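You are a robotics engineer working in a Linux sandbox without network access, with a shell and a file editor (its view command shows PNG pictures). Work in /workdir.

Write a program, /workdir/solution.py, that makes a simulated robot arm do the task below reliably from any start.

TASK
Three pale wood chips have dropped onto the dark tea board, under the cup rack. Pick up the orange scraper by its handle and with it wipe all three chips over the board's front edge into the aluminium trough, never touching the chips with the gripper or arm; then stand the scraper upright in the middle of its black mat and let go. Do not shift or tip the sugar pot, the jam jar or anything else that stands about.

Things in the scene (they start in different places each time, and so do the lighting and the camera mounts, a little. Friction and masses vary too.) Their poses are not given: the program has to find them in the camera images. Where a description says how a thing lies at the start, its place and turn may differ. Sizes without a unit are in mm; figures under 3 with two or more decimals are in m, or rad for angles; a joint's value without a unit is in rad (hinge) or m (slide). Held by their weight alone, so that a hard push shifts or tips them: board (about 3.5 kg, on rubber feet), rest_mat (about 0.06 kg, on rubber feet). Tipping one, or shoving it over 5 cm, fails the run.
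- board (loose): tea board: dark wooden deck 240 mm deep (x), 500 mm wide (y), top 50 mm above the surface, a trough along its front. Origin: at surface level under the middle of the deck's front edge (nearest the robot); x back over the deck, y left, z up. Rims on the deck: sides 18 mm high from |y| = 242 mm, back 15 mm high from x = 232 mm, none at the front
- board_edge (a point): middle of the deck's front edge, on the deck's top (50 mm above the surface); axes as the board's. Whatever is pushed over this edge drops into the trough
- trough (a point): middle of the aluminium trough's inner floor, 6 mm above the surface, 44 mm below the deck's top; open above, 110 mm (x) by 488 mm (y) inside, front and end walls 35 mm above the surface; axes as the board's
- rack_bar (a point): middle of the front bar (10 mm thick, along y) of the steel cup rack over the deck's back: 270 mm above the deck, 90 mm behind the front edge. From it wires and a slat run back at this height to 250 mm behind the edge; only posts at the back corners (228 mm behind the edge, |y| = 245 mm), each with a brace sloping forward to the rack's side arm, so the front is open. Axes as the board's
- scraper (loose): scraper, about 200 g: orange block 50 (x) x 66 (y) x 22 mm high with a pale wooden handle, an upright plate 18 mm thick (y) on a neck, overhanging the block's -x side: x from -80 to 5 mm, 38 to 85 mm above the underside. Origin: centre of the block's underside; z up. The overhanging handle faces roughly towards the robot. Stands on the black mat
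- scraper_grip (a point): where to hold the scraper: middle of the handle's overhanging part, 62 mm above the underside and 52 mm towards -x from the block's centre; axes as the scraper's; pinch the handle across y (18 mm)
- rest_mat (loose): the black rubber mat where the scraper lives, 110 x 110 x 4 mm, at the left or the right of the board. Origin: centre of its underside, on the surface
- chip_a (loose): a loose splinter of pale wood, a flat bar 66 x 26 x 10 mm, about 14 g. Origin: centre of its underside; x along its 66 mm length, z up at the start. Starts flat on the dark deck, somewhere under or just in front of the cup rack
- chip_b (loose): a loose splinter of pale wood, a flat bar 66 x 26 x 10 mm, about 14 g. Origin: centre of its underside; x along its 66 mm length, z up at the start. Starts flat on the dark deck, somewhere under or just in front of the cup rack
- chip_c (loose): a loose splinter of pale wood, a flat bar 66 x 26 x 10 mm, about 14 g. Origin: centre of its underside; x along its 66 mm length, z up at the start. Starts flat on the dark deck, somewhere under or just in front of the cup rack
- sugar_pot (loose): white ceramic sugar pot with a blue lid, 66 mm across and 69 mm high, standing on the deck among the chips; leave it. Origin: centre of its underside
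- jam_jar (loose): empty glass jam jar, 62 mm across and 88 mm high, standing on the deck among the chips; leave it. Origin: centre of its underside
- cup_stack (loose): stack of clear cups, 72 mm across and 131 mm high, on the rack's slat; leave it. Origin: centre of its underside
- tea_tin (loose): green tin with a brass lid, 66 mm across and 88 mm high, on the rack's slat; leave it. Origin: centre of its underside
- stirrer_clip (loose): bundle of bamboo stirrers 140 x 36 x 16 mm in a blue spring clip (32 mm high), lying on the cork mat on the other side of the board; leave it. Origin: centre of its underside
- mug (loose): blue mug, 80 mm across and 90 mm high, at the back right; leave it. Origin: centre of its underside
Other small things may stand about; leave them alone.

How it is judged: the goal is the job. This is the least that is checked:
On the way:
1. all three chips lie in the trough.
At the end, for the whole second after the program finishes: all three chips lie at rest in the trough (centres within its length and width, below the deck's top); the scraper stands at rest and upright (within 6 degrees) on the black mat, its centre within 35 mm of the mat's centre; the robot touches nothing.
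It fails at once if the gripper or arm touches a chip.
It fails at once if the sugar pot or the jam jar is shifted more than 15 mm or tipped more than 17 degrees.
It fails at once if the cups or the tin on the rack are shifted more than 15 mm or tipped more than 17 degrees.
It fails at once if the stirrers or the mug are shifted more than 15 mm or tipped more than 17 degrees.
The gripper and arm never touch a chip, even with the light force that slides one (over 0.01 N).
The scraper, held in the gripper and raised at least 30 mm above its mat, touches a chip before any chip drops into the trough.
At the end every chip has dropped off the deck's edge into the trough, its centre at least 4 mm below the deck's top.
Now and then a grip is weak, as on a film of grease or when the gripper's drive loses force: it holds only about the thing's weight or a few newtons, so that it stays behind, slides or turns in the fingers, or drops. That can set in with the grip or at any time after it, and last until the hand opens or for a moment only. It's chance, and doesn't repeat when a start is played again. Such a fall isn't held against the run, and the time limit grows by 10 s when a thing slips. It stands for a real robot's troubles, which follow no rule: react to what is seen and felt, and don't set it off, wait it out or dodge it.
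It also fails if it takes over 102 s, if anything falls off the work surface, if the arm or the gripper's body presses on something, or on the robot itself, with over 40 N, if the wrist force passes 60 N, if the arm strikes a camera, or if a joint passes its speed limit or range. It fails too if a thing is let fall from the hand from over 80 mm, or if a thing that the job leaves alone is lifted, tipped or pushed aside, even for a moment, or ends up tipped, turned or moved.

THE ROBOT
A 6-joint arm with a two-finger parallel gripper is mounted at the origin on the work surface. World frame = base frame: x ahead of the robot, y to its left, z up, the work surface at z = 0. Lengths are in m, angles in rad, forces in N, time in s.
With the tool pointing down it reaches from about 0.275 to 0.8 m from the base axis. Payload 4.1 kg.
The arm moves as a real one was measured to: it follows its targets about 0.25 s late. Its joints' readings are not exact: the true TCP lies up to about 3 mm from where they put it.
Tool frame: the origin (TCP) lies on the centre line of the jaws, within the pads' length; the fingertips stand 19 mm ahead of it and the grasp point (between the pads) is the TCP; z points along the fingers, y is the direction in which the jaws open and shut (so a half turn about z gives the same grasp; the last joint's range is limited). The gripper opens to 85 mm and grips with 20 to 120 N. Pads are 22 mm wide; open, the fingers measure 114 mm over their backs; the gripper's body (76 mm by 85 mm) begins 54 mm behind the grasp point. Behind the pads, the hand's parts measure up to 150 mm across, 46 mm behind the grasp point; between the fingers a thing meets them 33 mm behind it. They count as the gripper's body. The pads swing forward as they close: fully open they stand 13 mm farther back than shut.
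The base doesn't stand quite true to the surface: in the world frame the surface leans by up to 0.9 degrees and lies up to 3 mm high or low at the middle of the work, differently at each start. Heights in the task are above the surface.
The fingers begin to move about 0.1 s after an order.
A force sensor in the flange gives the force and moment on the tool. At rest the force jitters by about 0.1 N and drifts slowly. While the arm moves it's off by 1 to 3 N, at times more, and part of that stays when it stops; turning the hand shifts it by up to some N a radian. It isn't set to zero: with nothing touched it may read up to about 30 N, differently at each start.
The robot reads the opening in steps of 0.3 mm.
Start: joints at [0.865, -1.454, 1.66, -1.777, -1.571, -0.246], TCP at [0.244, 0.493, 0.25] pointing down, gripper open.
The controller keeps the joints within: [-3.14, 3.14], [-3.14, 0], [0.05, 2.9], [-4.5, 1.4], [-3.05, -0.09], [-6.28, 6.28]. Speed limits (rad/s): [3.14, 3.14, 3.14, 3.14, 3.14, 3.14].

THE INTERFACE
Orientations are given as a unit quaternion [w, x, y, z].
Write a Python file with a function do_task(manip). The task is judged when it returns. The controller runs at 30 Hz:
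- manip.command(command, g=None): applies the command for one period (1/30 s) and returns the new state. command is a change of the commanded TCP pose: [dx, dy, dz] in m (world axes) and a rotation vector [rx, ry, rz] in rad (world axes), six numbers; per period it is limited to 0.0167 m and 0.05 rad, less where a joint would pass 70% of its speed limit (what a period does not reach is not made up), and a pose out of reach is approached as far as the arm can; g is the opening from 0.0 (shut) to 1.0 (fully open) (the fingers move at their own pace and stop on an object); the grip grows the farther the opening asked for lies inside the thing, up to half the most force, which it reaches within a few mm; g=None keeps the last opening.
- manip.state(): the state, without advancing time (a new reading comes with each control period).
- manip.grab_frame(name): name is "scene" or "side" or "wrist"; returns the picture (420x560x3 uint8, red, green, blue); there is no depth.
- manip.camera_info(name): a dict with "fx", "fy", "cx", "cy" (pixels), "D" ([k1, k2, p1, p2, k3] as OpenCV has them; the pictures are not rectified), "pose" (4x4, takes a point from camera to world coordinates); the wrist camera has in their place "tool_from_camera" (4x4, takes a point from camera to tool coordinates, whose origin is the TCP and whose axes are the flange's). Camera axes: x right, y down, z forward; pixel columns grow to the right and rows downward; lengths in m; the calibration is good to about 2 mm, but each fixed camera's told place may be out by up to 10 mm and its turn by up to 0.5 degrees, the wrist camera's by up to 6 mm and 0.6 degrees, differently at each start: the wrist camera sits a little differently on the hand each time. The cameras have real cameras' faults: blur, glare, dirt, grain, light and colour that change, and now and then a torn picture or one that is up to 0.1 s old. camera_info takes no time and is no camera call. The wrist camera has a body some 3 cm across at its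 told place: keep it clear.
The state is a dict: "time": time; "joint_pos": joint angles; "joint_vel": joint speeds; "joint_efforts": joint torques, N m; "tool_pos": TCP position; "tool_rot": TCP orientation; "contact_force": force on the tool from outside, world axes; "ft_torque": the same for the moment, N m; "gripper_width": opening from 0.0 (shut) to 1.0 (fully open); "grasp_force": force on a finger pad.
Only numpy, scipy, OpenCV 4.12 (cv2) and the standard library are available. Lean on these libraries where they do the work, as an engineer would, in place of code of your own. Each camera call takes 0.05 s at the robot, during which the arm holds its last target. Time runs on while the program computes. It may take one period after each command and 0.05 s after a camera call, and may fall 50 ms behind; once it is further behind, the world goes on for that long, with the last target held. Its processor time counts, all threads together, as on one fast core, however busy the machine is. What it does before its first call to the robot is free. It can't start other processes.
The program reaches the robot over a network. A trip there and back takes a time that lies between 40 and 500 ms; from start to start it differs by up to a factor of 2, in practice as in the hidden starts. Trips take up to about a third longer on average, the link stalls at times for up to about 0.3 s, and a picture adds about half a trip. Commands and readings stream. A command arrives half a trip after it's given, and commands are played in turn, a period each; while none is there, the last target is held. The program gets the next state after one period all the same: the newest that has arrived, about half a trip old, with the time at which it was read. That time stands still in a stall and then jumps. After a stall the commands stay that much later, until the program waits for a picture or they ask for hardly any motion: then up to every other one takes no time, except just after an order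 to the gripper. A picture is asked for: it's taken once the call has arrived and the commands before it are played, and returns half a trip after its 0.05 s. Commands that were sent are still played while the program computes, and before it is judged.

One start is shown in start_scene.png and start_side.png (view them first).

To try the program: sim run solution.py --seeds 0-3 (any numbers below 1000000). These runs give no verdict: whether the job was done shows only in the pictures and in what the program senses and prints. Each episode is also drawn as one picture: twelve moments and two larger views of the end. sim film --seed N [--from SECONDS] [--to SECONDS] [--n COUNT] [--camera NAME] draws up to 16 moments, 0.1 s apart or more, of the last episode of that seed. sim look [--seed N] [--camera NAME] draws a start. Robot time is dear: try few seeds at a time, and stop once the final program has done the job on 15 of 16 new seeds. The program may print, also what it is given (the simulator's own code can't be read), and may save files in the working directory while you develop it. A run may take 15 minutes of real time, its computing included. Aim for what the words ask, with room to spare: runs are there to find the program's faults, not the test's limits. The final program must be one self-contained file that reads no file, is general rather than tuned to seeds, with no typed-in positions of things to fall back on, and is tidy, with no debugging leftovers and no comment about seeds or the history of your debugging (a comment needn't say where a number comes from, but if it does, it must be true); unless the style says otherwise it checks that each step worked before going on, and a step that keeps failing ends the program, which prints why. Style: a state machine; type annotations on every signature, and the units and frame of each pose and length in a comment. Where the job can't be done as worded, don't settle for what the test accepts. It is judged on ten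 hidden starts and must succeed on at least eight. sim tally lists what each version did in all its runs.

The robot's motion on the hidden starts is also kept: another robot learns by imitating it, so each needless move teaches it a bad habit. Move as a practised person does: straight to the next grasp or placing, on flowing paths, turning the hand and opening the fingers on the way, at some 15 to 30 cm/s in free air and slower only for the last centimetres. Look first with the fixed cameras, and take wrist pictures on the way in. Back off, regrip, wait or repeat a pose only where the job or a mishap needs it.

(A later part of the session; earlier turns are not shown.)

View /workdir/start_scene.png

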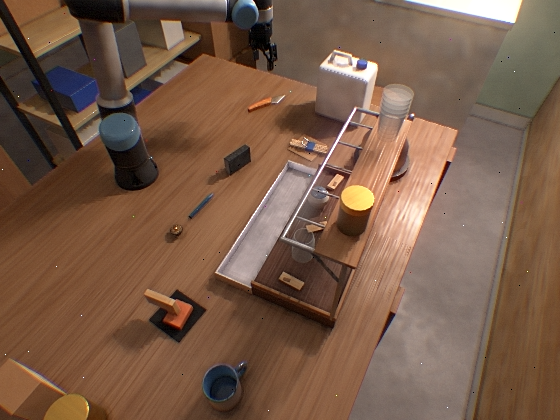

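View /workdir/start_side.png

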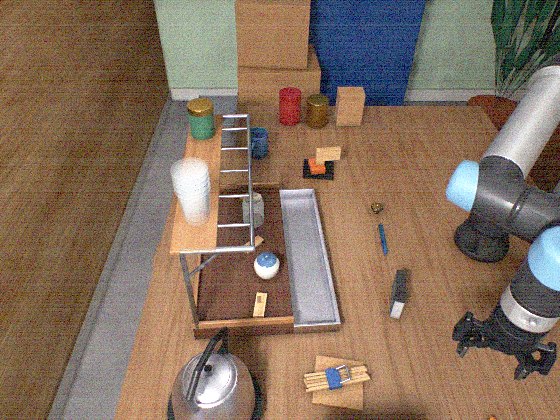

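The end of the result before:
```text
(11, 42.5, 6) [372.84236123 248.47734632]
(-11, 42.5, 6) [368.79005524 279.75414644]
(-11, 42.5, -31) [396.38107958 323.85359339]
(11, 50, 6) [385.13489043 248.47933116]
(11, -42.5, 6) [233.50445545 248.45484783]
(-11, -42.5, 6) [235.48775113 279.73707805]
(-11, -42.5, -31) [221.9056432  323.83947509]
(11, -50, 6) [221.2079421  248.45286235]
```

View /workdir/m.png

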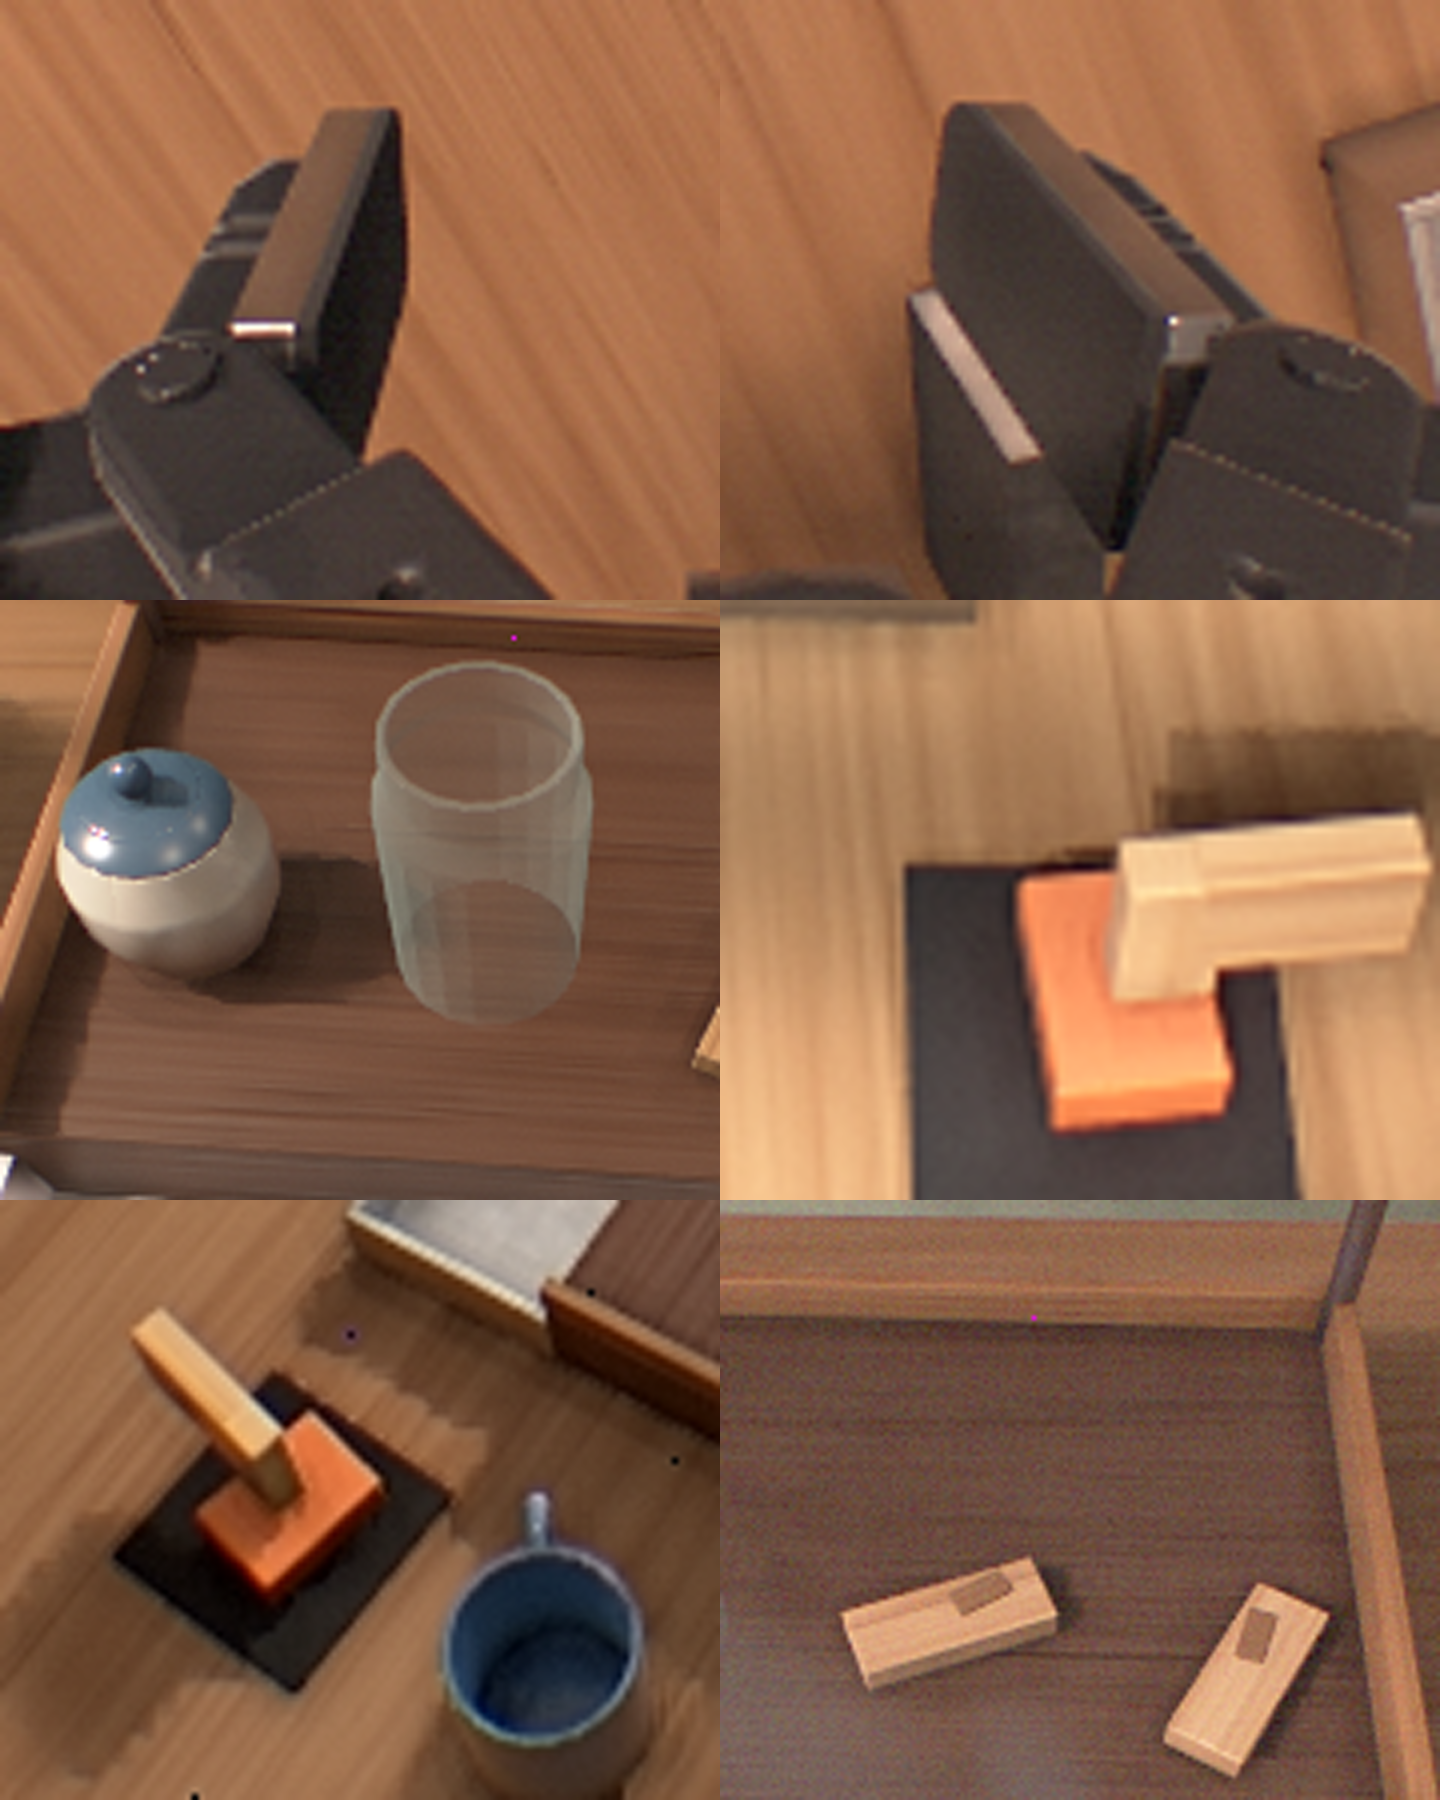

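```bash
cd /workdir; cat > p1.py <<'E'
"""Wipe three wood chips off a tea board into its trough with a scraper, then put the scraper back.

The program is a state machine (class Job). It sees by fitting outline models of the known parts to the
pictures of all three cameras at once; the cameras' mounting errors are unknowns of the same fit.

Units: m, rad, s, N, and px for places in a picture. A pose is a 4x4 matrix; `a_from_b` takes points from
frame b to frame a. Frames: world (robot base), surface (the world, leaned and lifted onto the work
surface), board, mat, scraper, chip and tool, all as the task describes them, except that the board frame
here has its origin on the deck's top, in the middle of the front edge.
"""
from __future__ import annotations

import itertools
from dataclasses import dataclass, field
from enum import Enum, auto
from typing import Any, Callable, Iterable, Sequence

import cv2
import numpy as np
from scipy.interpolate import CubicSpline
from scipy.spatial.transform import Rotation

Array = np.ndarray
cv2.setNumThreads(1)


class Failure(Exception):
    """A step did not work and trying again will not help."""


# ---------------------------------------------------------------------------------------------- geometry

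def pose(xyz: Sequence[float] = (0, 0, 0), rotvec: Sequence[float] = (0, 0, 0)) -> Array:
    """Pose from a translation (m) and a rotation vector (rad), both in the parent frame."""
    out = np.eye(4)
    out[:3, :3] = cv2.Rodrigues(np.array(rotvec, float))[0]
    out[:3, 3] = xyz
    return out


def level(x: float, y: float, z: float, yaw: float) -> Array:
    """Upright pose at x, y, z (m), turned by yaw (rad), in the parent frame."""
    return pose((x, y, z), (0, 0, yaw))


def inv(a_from_b: Array) -> Array:
    return np.linalg.inv(a_from_b)


def apply(a_from_b: Array, points: Array) -> Array:
    """Points (m) of frame b in frame a."""
    return points @ a_from_b[:3, :3].T + a_from_b[:3, 3]


def yaw_of(a_from_b: Array) -> float:
    """Heading (rad) of b's x axis in frame a."""
    return float(np.arctan2(a_from_b[1, 0], a_from_b[0, 0]))


def rotvec_of(matrix: Array) -> Array:
    """Rotation vector (rad) of a pose or rotation matrix."""
    return Rotation.from_matrix(matrix[:3, :3]).as_rotvec()


def box(x0: float, x1: float, y0: float, y1: float, z0: float, z1: float) -> Array:
    """Low and high corner (m) of an axis-parallel box given in mm."""
    return np.array([[x0, y0, z0], [x1, y1, z1]], float) / 1000


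def grid(*axes: Array) -> Array:
    """All combinations of the axes' values, one per row."""
    return np.stack(np.meshgrid(*axes, indexing="ij"), -1).reshape(-1, len(axes))


def span(half: float, step: float) -> Array:
    """Values from -half to half, `step` apart and including zero."""
    count = int(round(half / step))
    return np.arange(-count, count + 1) * step


# ------------------------------------------------------------------------------------------ part models

@dataclass
class Shape:
    """What a part looks like, in its own frame (m)."""
    boxes: Sequence[Array] = ()            # outlined, and hiding what lies behind them
    screens: Sequence[Array] = ()          # boxes that only hide
    lines: Sequence[Array] = ()            # rows: start, end, outward direction
    profile: Array | None = None           # solid of revolution, rows: radius, height
    tint: Sequence[float] | None = None    # RGB weights that are higher inside; None: any change of colour
    step: float = 0.006                    # m between outline samples


def line(start: Sequence[float], end: Sequence[float], outward: Sequence[float]) -> Array:
    """Straight piece of outline given in mm."""
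    return np.array([start, end, outward], float) / 1000


DECK_HEIGHT = 0.050        # m above the surface
DECK_HALF_WIDTH = 0.242    # m, board frame, to the side rims
TROUGH_DEPTH = 0.044       # m from the deck's top down to the trough's floor
TROUGH_LENGTH = 0.110      # m along the board's x
MAT_HEIGHT = 0.004         # m above the surface

BOARD = Shape(
    screens=[box(0, 240, -250, 250, -50, 0), box(0, 240, 242, 250, 0, 18), box(0, 240, -250, -242, 0, 18),
             box(170, 250, -250, 250, 268, 278), box(85, 95, -250, 250, 265, 275)],
    lines=[line((-113, -247, -15), (-113, 247, -15), (-1, 0, 0)),
           line((-113, 247, -15), (-5, 247, -15), (0, 1, 0)),
           line((-113, -247, -15), (-5, -247, -15), (0, -1, 0)),
           line((-0.5, -235, -44), (-0.5, 235, -44), (1, 0, 0))],
    tint=(-0.6, 0.0, 1.0), step=0.010)
DECK_EDGE = Shape(lines=[line((0, -235, 0.5), (0, 235, 0.5), (1, 0, 0))], tint=BOARD.tint, step=0.010)
MAT = Shape(boxes=[box(-55, 55, -55, 55, 0, 4)], tint=(-0.5, -0.4, -0.1), step=0.008)
BLOCK, NECK, HANDLE = box(-25, 25, -33, 33, 0, 22), box(-25, 5, -9, 9, 22, 38), box(-80, 5, -9, 9, 38, 85)
SCRAPER = Shape(boxes=[BLOCK, NECK, HANDLE], step=0.005)
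CHIP = Shape(boxes=[box(-33, 33, -13, 13, 0, 10)], tint=(0.4, 0.5, 0.1))
POT = Shape(profile=np.array([[22, 0], [31, 12], [33, 28], [27, 50], [20, 56]]) / 1000, tint=(-0.2, 0.3, 0.8))
JAR = Shape(profile=np.array([[30, 0], [31, 35], [31, 70], [27.5, 78], [27.5, 88]]) / 1000, tint=(-0.3, 0.6, 0.7))
# Tips of the open finger pads, tool frame.
PADS = Shape(lines=[piece for side in (-1, 1) for piece in (
    line((11, 43.5 * side, 6), (11, 49.5 * side, 6), (0, 0, 1)),
    line((9, 42.5 * side, 6), (-8, 42.5 * side, 6), (0, -side, 0)),
    line((-11, 42.5 * side, 2), (-11, 42.5 * side, -22), (0, -side, 0)),
    line((11, 50 * side, 5), (11, 50 * side, -4), (0, side, 0)))], step=0.001)


def hand_screens(opening: float) -> list[Array]:
    """Boxes (m, tool frame) round the parts of the gripper, its pads `opening` m apart."""
    half = opening * 500
    tip = 19 - 13 * (opening / 0.085) ** 2
    fingers = [box(-13, 13, half - 1, half + 20, -45, tip + 1), box(-21, 21, half - 8, half + 34, -70, tip - 42)]
    mirrored = [np.sort(part * [1, -1, 1], axis=0) for part in fingers]
    return fingers + mirrored + [box(-38, 38, -70, 70, -110, -62)]


def box_outline(corners: Array, eye: Array, step: float) -> Iterable[Array]:
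    """Silhouette of a box seen from `eye` (m, the box's frame), as rows of point, tangent, outward."""
    facing = np.array([eye < corners[0], eye > corners[1]])
    axes = np.eye(3)
    for along, i, j in itertools.product(range(3), (0, 1), (0, 1)):
        a, b = (along + 1) % 3, (along + 2) % 3
        if facing[i, a] != facing[j, b]:
            start = corners[0, along] * axes[along] + corners[i, a] * axes[a] + corners[j, b] * axes[b]
            end = start + (corners[1, along] - corners[0, along]) * axes[along]
            yield line_samples(start, end, (2 * i - 1) * axes[a] + (2 * j - 1) * axes[b], step)


def line_samples(start: Array, end: Array, outward: Array, step: float) -> Array:
    """Rows of point (m), tangent and outward direction along a straight line."""
    length = np.linalg.norm(end - start)
    count = int(round(length / step))
    out = np.empty((count, 3, 3))
    out[:, 0] = start + ((np.arange(count) + 0.5) / max(count, 1))[:, None] * (end - start)
    out[:, 1] = (end - start) / length
    out[:, 2] = outward / np.linalg.norm(outward)
    return out


def round_outline(profile: Array, eye: Array) -> Array:
    """Silhouette of a solid of revolution seen from `eye` (m, the solid's frame); rows as box_outline's."""
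    heights = np.linspace(0, profile[-1, 1], 12)
    radii = np.interp(heights, profile[:, 1], profile[:, 0])
    angles = np.linspace(0, 2 * np.pi, 40, endpoint=False)
    rings = np.stack([np.outer(radii, np.cos(angles)), np.outer(radii, np.sin(angles)),
                      np.outer(heights, np.ones_like(angles))], -1).reshape(-1, 3)
    centre = rings.mean(0)
    gaze = (centre - eye) / np.linalg.norm(centre - eye)
    across = np.cross(gaze, (0.01, 0.0, 1.0))
    rays = rings - eye
    flat = rays @ np.column_stack([across, np.cross(gaze, across)]) / (rays @ gaze)[:, None]
    hull = rings[cv2.convexHull(flat.astype(np.float32), returnPoints=False).ravel()]
    hull = np.vstack([hull, hull[:1]])
    arc = np.r_[0, np.cumsum(np.linalg.norm(np.diff(hull, axis=0), axis=1))]
    points = np.column_stack([np.interp(np.linspace(0, arc[-1], 48, endpoint=False), arc, c) for c in hull.T])
    tangents = np.roll(points, -1, 0) - np.roll(points, 1, 0)
    return np.stack([points, tangents / np.linalg.norm(tangents, axis=1, keepdims=True),
                     (points - centre) / np.linalg.norm(points - centre, axis=1, keepdims=True)], 1)


def hidden(points: Array, eye: Array, boxes: Sequence[Array]) -> Array:
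    """Which points (m) a box hides from `eye`; all in the boxes' frame."""
    if not len(boxes):
        return np.zeros(len(points), bool)
    corners = np.array(boxes) + [[2e-4], [-2e-4]]
    reach = (corners[:, :, None] - eye) / (points - eye + 1e-12)
    enter, leave = reach.min(1).max(-1), reach.max(1).min(-1)
    return ((enter < leave) & (enter < 1) & (leave > 0)).any(0)


# ---------------------------------------------------------------------------------------- the model fit

class Link:
    """A pose in its parent's frame (the world if there is none) with an uncertain correction."""

    def __init__(self, parent: Link | None, guess: Array, sigma: Sequence[float],
                 shape: Shape | None = None) -> None:
        self.parent, self.guess, self.shape = parent, guess, shape
        self.sigma = np.array(sigma, float)    # prior spread of the correction; 0 holds that part fixed
        self.correction = np.zeros(6)          # m and rad, in the guessed frame

    @property
    def local(self) -> Array:
        """parent_from_link."""
        return self.guess @ pose(self.correction[:3], self.correction[3:])

    @property
    def world(self) -> Array:
        """world_from_link."""
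        return self.parent.world @ self.local if self.parent else self.local

    def chain(self) -> list[Link]:
        return (self.parent.chain() if self.parent else []) + [self]

    def attached(self, shape: Shape) -> Link:
        """Another shape, rigidly in the same frame."""
        return Link(self, np.eye(4), np.zeros(6), shape)


def planar(place: float, turn: float) -> tuple[float, ...]:
    """Spread (m, rad) of a thing that stands on a plane."""
    return place, place, 0, 0, 0, turn


def spatial(place: float, turn: float) -> tuple[float, ...]:
    """Spread (m, rad) of a free pose."""
    return (place,) * 3 + (turn,) * 3


class View:
    """One picture and the camera that took it."""

    def __init__(self, image: Array, info: dict[str, Any], carrier: Link, mount: Link | None = None,
                 hand: Sequence[Array] = ()) -> None:
        self.image = cv2.GaussianBlur(image.astype(np.float32), (0, 0), 0.8)
        self.focal = np.array([info["fx"], info["fy"]])     # px
        self.centre = np.array([info["cx"], info["cy"]])    # px
        self.distortion = np.array(info["D"], float)
        self.carrier = carrier    # a fixed camera, or the tool when this picture was taken
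        self.mount = mount        # the wrist camera in the tool frame
        self.hand = hand          # boxes (m, tool frame) that hide part of the picture
        self.matches: dict[Link, Match] = {}

    @property
    def camera(self) -> Array:
        """world_from_camera."""
        return self.carrier.world @ self.mount.local if self.mount else self.carrier.world

    def project(self, points: Array) -> Array:
        """Pixels of points (m, camera frame)."""
        flat = points[..., :2] / np.maximum(points[..., 2:], 1e-3)
        if self.distortion.any():
            k1, k2, p1, p2, k3 = self.distortion
            x, y = flat[..., 0], flat[..., 1]
            r2 = np.minimum(x * x + y * y, 1.5)
            gain = 1 + r2 * (k1 + r2 * (k2 + r2 * k3))
            flat = np.stack([x * gain + 2 * p1 * x * y + p2 * (r2 + 2 * x * x),
                             y * gain + 2 * p2 * x * y + p1 * (r2 + 2 * y * y)], -1)
        return flat * self.focal + self.centre

    def inside(self, pixels: Array, margin: float = 3.0) -> Array:
        height, width = self.image.shape[:2]
        u, v = pixels[..., 0], pixels[..., 1]
        return (u > margin) & (v > margin) & (u < width - 1 - margin) & (v < height - 1 - margin)

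    def colours(self, pixels: Array) -> Array:
        """RGB values at a 2-D array of pixels."""
        return cv2.remap(self.image, pixels.astype(np.float32), None, cv2.INTER_LINEAR,
                         borderMode=cv2.BORDER_REPLICATE)

    def contrast(self, inner: Array, outer: Array, tint: Sequence[float] | None) -> Array:
        """How much the inner pixels stand out from the outer ones, as a share of their brightness."""
        a, b = self.colours(inner), self.colours(outer)
        light = (a + b) @ np.full(3, 1 / 6, np.float32) + 25
        if tint is None:
            return np.sqrt((a - b) ** 2 @ np.full(3, 1 / 3, np.float32)) / light
        return (a - b) @ np.array(tint, np.float32) / light

    def covered(self, points: Array, others: Iterable[Link]) -> Array:
        """Which points (m, world) the hand or one of the other parts hides."""
        eye = self.camera[:3, 3]
        out = np.zeros(len(points), bool)
        blockers = [(link, [*link.shape.boxes, *link.shape.screens]) for link in others]
        for link, boxes in [(self.carrier, self.hand), *blockers]:
            if len(boxes):
                link_from_world = inv(link.world)
                out |= hidden(apply(link_from_world, points), apply(link_from_world, eye), boxes)
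        return out

    def outline(self, shape: Shape, world_from_part: Array, others: Iterable[Link]) -> tuple[Array, Array, Array]:
        """A part's outline: points (m, its frame), outward normals in the picture, and which are in sight."""
        camera_from_part = inv(self.camera) @ world_from_part
        eye = inv(camera_from_part)[:3, 3]
        pieces = [line_samples(*piece, shape.step) for piece in shape.lines]
        pieces += [piece for corners in shape.boxes for piece in box_outline(corners, eye, shape.step)]
        if shape.profile is not None:
            pieces.append(round_outline(shape.profile, eye))
        rows = np.concatenate(pieces)
        rows = rows[~hidden(rows[:, 0], eye, [*shape.boxes, *shape.screens])]
        points = rows[:, 0]
        pixels, along, outward = (self.project(apply(camera_from_part, points + 1e-4 * shift))
                                  for shift in (0, rows[:, 1], rows[:, 2]))
        normals = (along - pixels)[:, ::-1] * (1, -1)
        normals *= (np.sign(np.sum(normals * (outward - pixels), 1)) / (np.hypot(*normals.T) + 1e-12))[:, None]
        seen = self.inside(pixels)
        if shape is not PADS:
            seen &= ~self.covered(apply(world_from_part, points), others)
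        return points, normals, seen

    def top_view(self, world_from_plane: Array, xs: Array, ys: Array) -> Array:
        """The picture laid onto a plane: rows follow xs, columns ys (m, the plane's frame)."""
        points = grid(xs, ys, np.zeros(1)).reshape(len(xs), len(ys), 3)
        return self.colours(self.project(apply(inv(self.camera) @ world_from_plane, points)))


@dataclass
class Match:
    """Edges of one part found in one picture."""
    points: Array      # m, the part's frame
    normals: Array     # unit vectors in the picture
    pixels: Array      # px, where each point's edge was found
    weights: Array     # 0 to 1
    support: float     # share of the outline in sight that lies on an edge


def match_edges(view: View, part: Link, others: Sequence[Link], radius: float) -> None:
    """Look for the part's edges within `radius` px of where they are expected."""
    points, normals, seen = view.outline(part.shape, part.world, [link for link in others if link is not part])
    view.matches.pop(part, None)
    if seen.sum() < 6:
        return
    points, normals = points[seen], normals[seen]
    pixels = view.project(apply(inv(view.camera) @ part.world, points))
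    offsets = span(radius, 0.5)
    probes = pixels[:, None] + offsets[:, None] * normals[:, None]
    strength = view.contrast(probes - normals[:, None], probes + normals[:, None], part.shape.tint)
    peak = np.zeros_like(strength, bool)
    peak[:, 1:-1] = (strength[:, 1:-1] >= strength[:, :-2]) & (strength[:, 1:-1] > strength[:, 2:])
    best = np.argmax(peak * strength * np.exp(-(offsets / radius) ** 2), 1).clip(1, len(offsets) - 2)
    rows = np.arange(len(points))
    before, top, after = (strength[rows, best + k] for k in (-1, 0, 1))
    shift = offsets[best] + np.clip(0.25 * (after - before) / (2 * top - before - after + 1e-9), -0.25, 0.25)
    weights = peak[rows, best] * np.clip((top - 0.02) / 0.08, 0, 1)
    view.matches[part] = Match(points, normals, pixels + shift[:, None] * normals, weights,
                               float(np.mean(weights * (np.abs(shift) < 1.5))))


def adjust(views: Sequence[View], tolerance: float, free: Sequence[Link] | None = None) -> None:
    """One robust Gauss-Newton step on all matches; misses beyond `tolerance` px count for little."""
    terms = [(view, part, match) for view in views for part, match in view.matches.items()
             if free is None or part in free]
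    links = {link: None for view, part, _ in terms for link in (*part.chain(), view.carrier, view.mount) if link}
    worlds = {link: link.world for link in links}
    slots = {link: 6 * k for k, link in enumerate(link for link in free or links if link.sigma.any())}
    if not slots:
        return
    prior = 1 / np.maximum(np.concatenate([link.sigma for link in slots]), 1e-7) ** 2
    normal = np.diag(prior)
    gradient = -prior * np.concatenate([link.correction for link in slots])
    for view, part, match in terms:
        camera = worlds[view.carrier] @ worlds[view.mount] if view.mount else worlds[view.carrier]
        points = apply(worlds[part], match.points)
        local = apply(inv(camera), points)
        miss = np.sum((match.pixels - view.project(local)) * match.normals, 1)
        slope = match.normals * view.focal / local[:, 2:]
        slope = np.column_stack([slope, -np.sum(slope * local[:, :2], 1) / local[:, 2]]) @ camera[:3, :3].T
        movers = [(link, worlds[link], 1) for link in part.chain()]
        movers += [(view.carrier, worlds[view.carrier], -1), (view.mount, camera, -1)]
        jacobian = np.zeros((len(points), len(prior)))
        for link, frame, sign in movers:
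            if link in slots:
                axes = frame[:3, :3] @ pose(rotvec=-link.correction[3:])[:3, :3]
                twist = np.hstack([slope @ axes, np.cross(points - frame[:3, 3], slope) @ axes])
                jacobian[:, slots[link]:slots[link] + 6] += sign * twist
        weights = match.weights / (1 + (miss / tolerance) ** 2) ** 2 / EDGE_NOISE ** 2
        used = np.flatnonzero(jacobian.any(0))
        normal[np.ix_(used, used)] += jacobian[:, used].T @ (weights[:, None] * jacobian[:, used])
        gradient += jacobian.T @ (weights * miss)
    change = np.linalg.solve(normal, gradient)
    for link, slot in slots.items():
        link.correction += change[slot:slot + 6]


EDGE_NOISE = 1.5    # px


def scan(shape: Shape, views: Sequence[View], parent: Link, guesses: Sequence[Array], shifts: Array,
         others: Sequence[Link], width: float = 1.5) -> tuple[float, Array]:
    """Try each guess (parent_from_part) at each shift (m, parent frame): the best score (0 to 1) and pose.

    The score is the mean contrast across the outline, `width` px to either side.
    """
    world_from_parent = parent.world
    best = -1.0, guesses[0]
    for guess in guesses:
        total, count = np.zeros(len(shifts)), 0.0
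        for view in views:
            points, normals, seen = view.outline(shape, world_from_parent @ guess, others)
            trust = 1.0 if view.mount else 0.4
            count += trust * (seen.sum() + 0.15 * (~seen).sum())
            if seen.any():
                camera_from_parent = inv(view.camera) @ world_from_parent
                spots = apply(camera_from_parent @ guess, points[seen])
                pixels = view.project(spots + (shifts @ camera_from_parent[:3, :3].T)[:, None])
                offset = width * normals[seen]
                contrast = view.contrast(pixels - offset, pixels + offset, shape.tint)
                total += trust * (np.tanh(contrast / 0.2) * view.inside(pixels)).sum(1)
        k = int(np.argmax(total))
        if total[k] / count > best[0]:
            best = total[k] / count, pose(shifts[k]) @ guess
    return best


def flat_shifts(half_x: float, half_y: float, step: float) -> Array:
    """Grid of level shifts (m)."""
    return grid(span(half_x, step), span(half_y, step), np.zeros(1))


def ring_kernel(inner: Sequence[float], outer: Sequence[float], yaw: float, cell: float) -> Array:
    """Averaging kernel over the area between two rectangles (half sizes in m), `cell` m per element."""
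    axis = span(np.hypot(*outer), cell)
    points = np.abs(apply(level(0, 0, 0, -yaw), grid(axis, axis, np.zeros(1)))[:, :2])
    mask = (points <= outer).all(1) & ~(points < inner).all(1)
    return (mask / mask.sum()).reshape(len(axis), len(axis)).astype(np.float32)


def peak_of(score: Array, xs: Array, ys: Array) -> tuple[float, float, float]:
    """Highest score of a top view and its x, y (m)."""
    row, column = np.unravel_index(np.argmax(score), score.shape)
    return float(score[row, column]), float(xs[row]), float(ys[column])

E
cat > p2.py <<'E'

class Scene:
    """Where everything is, as far as the pictures so far tell."""

    def __init__(self, wrist_info: dict[str, Any]) -> None:
        self.surface = Link(None, pose((0.55, 0, 0)), (0, 0, 0.002, 0.008, 0.008, 0))
        self.mount = Link(None, np.array(wrist_info["tool_from_camera"]), spatial(0.004, 0.005))
        self.views: list[View] = []
        self.board: Link | None = None
        self.mat: Link | None = None
        self.scraper: Link | None = None
        self.vessels: list[Link] = []    # the pot and the jar
        self.chips: list[Link] = []      # those on the deck

    def solids(self) -> list[Link]:
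        """The parts that hide others."""
        return [link for link in (self.board, self.scraper) if link]

    def refine(self, views: Sequence[View], parts: Sequence[Link], radii: Sequence[float] = (4, 2.5),
               alone: bool = False) -> float:
        """Fit parts to pictures; `alone` leaves all else as it is. Returns the first part's best support."""
        for radius in radii:
            for view, part in itertools.product(views, parts):
                match_edges(view, part, self.solids(), radius)
            for share in (0.8, 0.5):
                adjust(self.views, share * radius, parts if alone else None)
        for view in views:
            match_edges(view, parts[0], self.solids(), radii[-1])
        return max((view.matches[parts[0]].support for view in views if parts[0] in view.matches), default=0.0)

    def calibrate_wrist(self, view: View) -> bool:
        """Find how the wrist camera sits on the hand, from the open finger pads in its picture."""
        shifts = grid(span(0.009, 0.001), span(0.009, 0.001), span(0.008, 0.002))
        _, offset = scan(PADS, [view], view.carrier, [np.eye(4)], shifts, [])
        self.mount.correction[:3] -= self.mount.guess[:3, :3].T @ offset[:3, 3]
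        return self.refine([view], [view.carrier.attached(PADS)], (3, 2.5)) > 0.5

    def find_board(self, views: Sequence[View]) -> bool:
        """Find the board by its trough, a long grey patch in brown surroundings."""
        cell = 0.006
        xs, ys = span(0.33, cell), span(0.50, cell)    # m, surface frame
        grey = np.zeros((len(xs), len(ys)), np.float32)
        for view in views:
            top = view.top_view(self.surface.world @ pose((0, 0, 0.03)), xs, ys)
            share = (top[..., 2] - top[..., 0]) / (top.sum(2) / 3 + 25)
            grey += np.clip(share / -np.median(share), -1, -0.2)
        found = []
        for yaw in span(0.30, 0.03):
            kernel = (ring_kernel((0, 0), (0.052, 0.24), yaw, cell), ring_kernel((0.06, 0.25), (0.09, 0.29), yaw, cell))
            score = cv2.filter2D(grey, -1, kernel[0]) - cv2.filter2D(grey, -1, kernel[1])
            found.append((*peak_of(score, xs, ys), yaw))
        _, x, y, yaw = max(found)
        guess = level(x, y, DECK_HEIGHT, yaw) @ pose((TROUGH_LENGTH / 2, 0, 0))
        self.board = Link(self.surface, guess, planar(0.03, 0.1), BOARD)
        edge = self.board.attached(DECK_EDGE)
        behind = [view for view in views if apply(inv(self.board.world), view.camera[:3, 3])[0] > 0]
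        for radius in (9, 6, 4, 2.5):
            for view in behind:
                match_edges(view, edge, [self.board], radius)
            support = self.refine(views, [self.board], (radius,))
        return support > 0.35

    def find_mat(self, views: Sequence[View]) -> bool:
        """Find the mat, a black square with an orange middle beside the board, and the scraper on it."""
        cell = 0.004
        xs, ys = span(0.30, cell) - 0.05, span(0.58, cell)    # m, surface frame
        kernels = [ring_kernel(a, b, 0, cell) for a, b in (
            ((0, 0), (0.02, 0.02)), ((0.036, 0.036), (0.05, 0.05)), ((0.07, 0.07), (0.085, 0.085)))]
        score = np.zeros((len(xs), len(ys)), np.float32)
        for view in views:
            top = np.log(view.top_view(self.surface.world @ pose((0, 0, 0.01)), xs, ys) + 25)
            middle, ring, around = (cv2.filter2D(top, -1, kernel) for kernel in kernels)
            score += np.minimum(around - ring, middle - ring)[..., 0].clip(0)
        spots = apply(inv(self.board.local), grid(xs, ys, np.zeros(1)))
        beside = (np.abs(spots[:, 1]) > 0.28) & (np.abs(spots[:, 0] + 0.05) < 0.2)
        _, x, y = peak_of(score * beside.reshape(score.shape), xs, ys)

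        outward = float(np.arctan2(*apply(self.surface.world, np.array([x, y, 0]))[1::-1]))
        _, guess = scan(MAT, views, self.surface, [level(x, y, 0, yaw) for yaw in span(0.75, 0.125)],
                        flat_shifts(0.024, 0.024, 0.004), [self.board], 2.0)
        self.mat = Link(self.surface, guess, planar(0.02, 0.3), MAT)
        x, y = guess[:2, 3]
        _, guess = scan(SCRAPER, views, self.surface,
                        [level(x, y, MAT_HEIGHT, outward / 2 + yaw) for yaw in span(1.1, 0.1)],
                        flat_shifts(0.018, 0.018, 0.003), [self.board])
        self.scraper = Link(self.surface, guess, planar(0.02, 0.3), SCRAPER)
        return self.refine(views, [self.scraper, self.mat]) > 0.4

    def find_vessel(self, shape: Shape, views: Sequence[View], taken: Sequence[Link]) -> tuple[float, Link]:
        """Search the deck for the pot or the jar, away from the parts already found: score and part."""
        found = []
        for y in span(0.2, 0.04):
            centre = np.array([0.10, y, 0])    # m, board frame
            shifts = flat_shifts(0.069, 0.021, 0.003)
            for link in taken:
                shifts = shifts[np.linalg.norm(centre + shifts - link.local[:3, 3], axis=1) > 0.055]
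            if len(shifts):
                found.append(scan(shape, views, self.board, [pose(centre)], shifts, self.solids(), 2.0))
        score, guess = max(found, key=lambda item: item[0])
        return score, Link(self.board, guess, planar(0.01, 0), shape)

    def find_chips(self, views: Sequence[View], count: int, xs: Array, floor: float) -> list[tuple[float, Link]]:
        """The likeliest chips with centres among xs on a floor `floor` high (m, board frame), with scores."""
        cell = xs[1] - xs[0]
        ys = span(0.232, cell)
        pale = np.zeros((len(xs), len(ys)), np.float32)
        for view in views:
            top = view.top_view(self.board.world @ pose((0, 0, floor + 0.008)), xs, ys)
            yellow = (top @ np.float32([0.7, 0.7, -1.0])) / (np.median(top) + 25)
            blob = cv2.GaussianBlur(yellow, (0, 0), 0.008 / cell) - cv2.GaussianBlur(yellow, (0, 0), 0.03 / cell)
            pale += blob.clip(0) * (1.0 if view.mount else 0.4)
        found = []
        for _ in range(count + 2):
            _, x, y = peak_of(pale, xs, ys)
            guesses = [level(x, y, floor, yaw) for yaw in np.arange(12) * np.pi / 12]
            score, guess = scan(CHIP, views, self.board, guesses, flat_shifts(0.021, 0.021, 0.003), self.solids(), 2.0)
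            for centre in ((x, y), guess[:2, 3]):
                pale[np.hypot(xs[:, None] - centre[0], ys - centre[1]) < 0.036] = 0
            found.append((score, Link(self.board, guess, planar(0.01, 0.3), CHIP)))
        kept: list[tuple[float, Link]] = []
        for score, chip in sorted(found, key=lambda item: -item[0]):
            if all(np.linalg.norm(chip.local[:2, 3] - other.local[:2, 3]) > 0.03 for _, other in kept):
                kept.append((score, chip))
        return kept[:count]
E
cat > dbg.py <<'E'
import numpy as np,cv2,pickle,time,sys
np.set_printoptions(precision=4,suppress=True,linewidth=170)
def draw(S,v,parts=None,f=2):
    im=cv2.resize(v.image[...,::-1].clip(0,255).astype(np.uint8),None,fx=f,fy=f,interpolation=cv2.INTER_CUBIC)
    for part,m in v.matches.items():
        px=v.project(S['apply'](S['inv'](v.camera)@part.world,m.points))
        miss=np.abs(((m.pixels-px)*m.normals).sum(1))
        for p,w,e in zip(px,m.weights,miss):
            cv2.circle(im,tuple(((p+.5)*f-.5).round().astype(int)),1,(0,255,0) if w>.3 and e<1.5 else (255,0,255),-1)
    return im
def mosaic(ims,n,name='m.png'):
    ims=list(ims)
    while len(ims)%n: ims.append(ims[0]*0)
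    cv2.imwrite(name,np.vstack([np.hstack(ims[i:i+n]) for i in range(0,len(ims),n)]))
E
cat > t1.py <<'E'
exec(open('p1.py').read()+open('p2.py').read())
from dbg import *
def tp(s):
    T=np.eye(4);q=s['tool_rot'];T[:3,:3]=Rotation.from_quat([*q[1:],q[0]]).as_matrix();T[:3,3]=s['tool_pos'];return T
A=[];B=[];C=[];SC=[]
def xy(l): return np.r_[l.local[:2,3]*1000,np.degrees(yaw_of(l.local))].round().astype(int)
for s in range(12):
    fr,_=pickle.load(open(f'data/a{s}.pkl','rb'))
    sc=Scene(fr[2]['info']);SC.append(sc)
    V=[View(f['img'],f['info'],Link(None,f['info']['pose'],spatial(.006,.005))) for f in fr[:2]]
    W=[View(f['img'],f['info'],Link(None,tp(f['state']),spatial(.001,.002)),sc.mount,hand_screens(.085)) for f in fr[2:]]
    sc.views=V+W
    t=[time.process_time()]
    a=sc.calibrate_wrist(W[0]);t.append(time.process_time())
    b=sc.find_board(V);t.append(time.process_time())
    c=sc.find_mat(V);t.append(time.process_time())
    print(s,a,b,c,sc.mount.correction*1000,'board',xy(sc.board),'mat',xy(sc.mat),xy(sc.scraper))
    ch=sc.find_chips(V[1:],3,np.arange(.02,.2,.004),0);t.append(time.process_time())
    print('   side',[(round(a,2),xy(l).tolist()) for a,l in ch])
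    sup=sc.refine(W[1:],[sc.board],(16,8,4,2.5));t.append(time.process_time())
    vs=[V[1],W[1],W[2]]
    p=sc.find_vessel(POT,vs,[]);j=sc.find_vessel(JAR,vs,[p[1]]);t.append(time.process_time())
    ch=sc.find_chips(vs,3,np.arange(.02,.2,.004),0);t.append(time.process_time())
    sc.refine(vs,[p[1],j[1]]+[c for _,c in ch]);t.append(time.process_time())
    print('   ',round(sup,2),xy(sc.board),[(round(float(a),2),xy(l).tolist()) for a,l in [p,j]+ch],np.diff(t).round(2))
    print('   ',sc.surface.correction*1000,sc.mount.correction*1000,V[0].carrier.correction*1000,V[1].carrier.correction*1000)
    A.append(draw(globals(),V[0])[200:800,200:800]);B.append(draw(globals(),V[1])[240:840,300:900]);C.append(draw(globals(),W[1])[:600])
mosaic(A,4,'m.png');mosaic(B,4,'m2.png');mosaic(C[:6],2,'m3.png')
E
OMP_NUM_THREADS=1 OPENBLAS_NUM_THREADS=1 python3 t1.py
```

```text
0 True True True [-1.3392 -5.6045  1.8232  1.2452 -3.4333 -7.2607] board [-30  -2  -4] mat [-127 -363    3] [-142 -357   16]
   side [(np.float64(1.0), [71, -92, 45]), (np.float64(0.98), [92, 199, 30]), (np.float64(0.97), [82, -2, 45])]
    0.91 [-25  -4  -4] [(0.85, [59, -195, 0]), (0.76, [86, 95, 0]), (0.96, [71, -93, 49]), (0.93, [83, 0, 41]), (0.59, [100, 203, 26])] [0.21 0.57 0.57 0.14 0.05 0.21 0.25 0.09]
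    [ 0.     -0.      2.6642 13.5326 11.6197  0.    ] [-2.4418 -5.6106  2.2987 -0.6079  4.8828 -4.545 ] [ 4.6414  2.5971  7.2802 -5.5997  2.5041 -5.8651] [-2.6153 -2.9644  5.6765  2.0096 -2.9292  0.6066]
1 True True True [ 3.6125 -3.0252  2.5371  2.1678  2.1409  2.867 ] board [-39  53   4] mat [-129 -376   -1] [-120 -380  -17]
   side [(np.float64(0.94), [87, -103, 0]), (np.float64(0.89), [71, -195, 45]), (np.float64(0.83), [94, 0, 30])]
    1.0 [-30  48   4] [(0.47, [82, 104, 0]), (0.28, [68, 198, 0]), (0.85, [79, -95, 166]), (0.82, [58, -195, 44]), (0.65, [89, 3, 51])] [0.05 0.36 0.36 0.07 0.05 0.2  0.35 0.23]
    [ 0.     -0.     -1.0698  7.3409 13.024   0.    ] [ 3.5941 -2.9052  2.1999  2.9631  1.4232 -0.4899] [ 4.7047  1.3337 -0.1569 -2.0832  3.1383 -1.9542] [-4.2598  3.4207 16.3269 -0.2145 -6.6713  2.9048]
2 True True True [-0.4833 -5.2287  0.1488  0.9683 -2.9175 -5.4563] board [ 25 -50  -4] mat [ -82 -418   -5] [ -78 -420   13]
   side [(np.float64(0.99), [58, -9, 120]), (np.float64(0.97), [81, 195, 60]), (np.float64(0.97), [96, -102, 135])]
    0.41 [ 23 -58  -4] [(0.67, [75, -193, 0]), (0.58, [93, 96, 0]), (0.77, [96, -103, 141]), (0.77, [84, 198, 64]), (0.58, [59, -9, 115])] [0.13 0.55 0.57 0.15 0.09 0.36 0.42 0.14]
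    [-0.     -0.      0.4054 11.6757  1.1393 -0.    ] [-0.479  -5.4222  0.199  -0.5132 -3.2843 -6.1267] [ 1.9936  0.6396  0.9639 -6.2119  0.5685  1.585 ] [ 3.5705 -8.5674  8.8087  1.4818  5.1202  2.7377]
3 True True True [-0.2282 -0.7783  4.7391  1.7794  0.9647  3.4154] board [30 19  1] mat [ -25 -360   -4] [ -22 -354  -16]
   side [(np.float64(0.99), [88, 191, 135]), (np.float64(0.96), [81, -109, 60]), (np.float64(0.94), [94, -195, 105])]
    1.0 [30 12  1] [(0.85, [85, -2, 0]), (0.76, [95, 93, 0]), (0.96, [99, -200, 119]), (0.92, [81, -99, 57]), (0.78, [88, 200, 141])] [0.19 0.59 0.63 0.13 0.09 0.33 0.42 0.16]
    [-0.     -0.     -0.9041  7.0113  3.7596 -0.    ] [-0.9927 -0.1936  4.6515  4.7545  4.5436 -3.4319] [ 2.0514 -3.6258 -0.4811 -1.7656  0.7041  3.3612] [-1.5008 -1.1542  8.227  -4.7008 -0.3068 -0.6278]
4 True True True [-0.2607  1.5015 -1.4934  0.6323  1.7482  4.6947] board [ 8 41 -4] mat [ -67 -346   -4] [ -59 -334   14]
   side [(np.float64(0.99), [78, -97, 75]), (np.float64(0.98), [64, -1, 150]), (np.float64(0.89), [96, -194, 15])]
    0.98 [13 39 -4] [(0.7, [85, 193, 0]), (0.69, [80, 92, 0]), (0.91, [78, -101, 69]), (0.91, [98, -197, -1]), (0.77, [65, -2, 158])] [0.17 0.56 0.56 0.13 0.11 0.36 0.4  0.16]
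    [ 0.     -0.      1.2456  3.4827 14.7819  0.    ] [-0.3531  1.7391 -1.4365  0.5231  1.5524 -0.1107] [ 5.3818  2.2425  4.2428 -6.2637  3.4014 -2.9172] [-2.3572 -2.8245  3.8601 -0.3997  0.7037  4.4682]
5 True True True [-1.8266  4.1971  1.072   0.3951  1.8548  6.088 ] board [ 27 -16  -2] mat [-127  343   -5] [-111  351   -9]
   side [(np.float64(0.99), [54, -1, 60]), (np.float64(0.98), [76, 91, 0]), (np.float64(0.81), [64, -193, 150])]
    0.84 [ 25 -12  -2] [(0.75, [68, 188, 0]), (0.7, [92, -103, 0]), (0.88, [56, 2, 64]), (0.81, [67, -191, 161]), (0.69, [75, 92, 1])] [0.18 0.56 0.55 0.13 0.08 0.34 0.44 0.13]
    [ 0.      0.     -0.6446 13.988   6.0424 -0.    ] [-2.5206  5.2028  1.0071  1.9344  3.7518 -6.9866] [ 1.3532 -2.1996  7.0537 -1.2519  4.3633  2.1198] [-3.2652 -1.5979  6.6518 -0.2694  2.253   3.1075]
6 True True True [-1.7748 -1.0732  6.4304  2.0338  0.1401  2.4926] board [26 39 -1] mat [-20 440  -2] [ -6 445 -21]
   side [(np.float64(1.0), [60, -205, 150]), (np.float64(0.95), [78, -109, 105]), (np.float64(0.93), [68, 196, 90])]
    0.91 [25 33 -1] [(0.78, [94, 95, 0]), (0.78, [73, -1, 0]), (0.95, [60, -202, 150]), (0.83, [79, -106, 113]), (0.83, [68, 202, 93])] [0.17 0.54 0.58 0.12 0.09 0.37 0.43 0.16]
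    [ 0.     -0.      2.4597  1.9711 12.8075  0.    ] [-2.4879 -0.2873  6.4175  5.7826  3.3319 -3.2035] [ 0.7824  0.4865  6.6456 -3.8936  1.5971  4.1243] [-1.9229 -4.473  12.3534 -2.5459 -0.4302  1.2753]
7 True True True [ 1.9013 -1.603   3.4648  0.514  -1.1559 -0.2673] board [38 -6 -2] mat [ -31 -423    4] [ -34 -422   24]
   side [(np.float64(0.99), [61, -198, 0]), (np.float64(0.92), [76, -102, 15]), (np.float64(0.79), [63, 103, 105])]
    1.0 [ 43 -14  -2] [(0.87, [55, 198, 0]), (0.77, [77, -2, 0]), (0.82, [62, -195, 4]), (0.81, [78, -100, 13]), (0.78, [64, 99, 96])] [0.16 0.54 0.54 0.13 0.08 0.34 0.45 0.16]
    [ 0.     -0.      0.9624 12.3545 -2.7533 -0.    ] [ 1.5309 -1.5409  3.5294 -0.1576  0.4875 -3.1371] [ 4.8788  0.8526  0.0224 -5.6182  0.3868 -2.3621] [-2.5255 -3.0815 12.4222 -0.913   3.812   2.7511]
8 True True True [ 2.049  -2.7234  2.8719  1.2516 -0.5581 -2.9499] board [-34  13   3] mat [-85 358  -2] [-95 366 -11]
   side [(np.float64(0.98), [68, 88, 165]), (np.float64(0.79), [61, -202, 0]), (np.float64(0.65), [170, -22, 105])]
    1.0 [-38  19   2] [(0.68, [83, 198, 0]), (0.54, [60, -103, 0]), (0.75, [67, 88, 164]), (0.62, [60, -201, 5]), (0.57, [72, -4, 48])] [0.18 0.59 0.56 0.12 0.09 0.33 0.44 0.16]
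    [-0.      0.     -0.2898  1.9717 14.2868  0.    ] [ 0.9514 -3.0607  2.9739 -0.7791  6.5974 -2.7282] [-2.7026 -6.1262  7.7304  3.1776  0.1715 -1.429 ] [-3.7017  2.5631  9.2936 -5.9499 -3.8849  6.5191]
9 True True True [-2.6458 -0.9895  3.6347  1.8441  1.002   4.2114] board [36  3  3] mat [-53 414   5] [-44 426  -2]
   side [(np.float64(0.99), [100, 188, 135]), (np.float64(0.86), [56, -2, 165]), (np.float64(0.83), [93, 87, 165])]
    0.71 [38 -1  3] [(0.72, [90, 92, 0]), (0.71, [95, -95, 0]), (0.8, [90, -190, 137]), (0.74, [99, 189, 136]), (0.73, [60, -3, 171])] [0.21 0.41 0.35 0.07 0.05 0.2  0.25 0.09]
    [ 0.     -0.      1.2801 -2.1488 15.8075 -0.    ] [-2.9937 -0.7785  3.6887  2.2734  1.4291 -4.3189] [ 2.5059  4.2487  5.0262 -4.0567  1.1616 -1.4382] [ -0.7406 -10.7557   0.7054   4.361    1.4793   6.7753]
10 True True True [ 3.6187 -3.3195 -1.3452  1.4722  1.5802  1.8686] board [19 -7 -3] mat [-100 -362    4] [ -94 -354  -12]
   side [(np.float64(1.0), [68, -103, 135]), (np.float64(0.98), [82, 89, 120]), (np.float64(0.9), [89, -199, 0])]
    1.0 [ 17 -16  -3] [(0.88, [85, -7, 0]), (0.72, [65, 191, 0]), (0.99, [69, -103, 133]), (0.92, [82, 92, 122]), (0.8, [93, -201, 6])] [0.12 0.37 0.36 0.08 0.05 0.2  0.25 0.09]
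    [-0.     -0.      1.7557  6.4421 13.7705 -0.    ] [ 2.897  -3.0395 -1.1877  1.7788  5.0529 -2.8254] [-2.5427  0.6902  7.1215 -4.9237 -2.7517 -1.3447] [-2.2464 -7.1685 10.4669  1.808  -0.9053  4.4387]
11 True True True [-1.3892 -5.1986 -0.6329  0.9647 -3.2297 -5.6733] board [44 -7 -4] mat [-73 387  -4] [-80 379   3]
   side [(np.float64(0.99), [61, -3, 135]), (np.float64(0.99), [95, 93, 15]), (np.float64(0.94), [63, -197, 30])]
    0.84 [42 -6 -4] [(0.78, [64, 200, 0]), (0.73, [81, -102, 0]), (0.91, [64, -195, 29]), (0.91, [96, 96, 12]), (0.83, [61, -1, 127])] [0.15 0.36 0.35 0.08 0.05 0.21 0.25 0.09]
    [-0.      0.     -1.5607 -4.5272 -0.5797  0.    ] [-1.6014 -5.1285 -0.7683  1.0606 -2.9745 -8.8166] [ 4.4261 -1.0473  6.1771 -0.8226  5.8445 -0.0647] [ 2.1027 -2.3222  6.7247 -3.2208  5.4344  0.8793]
```

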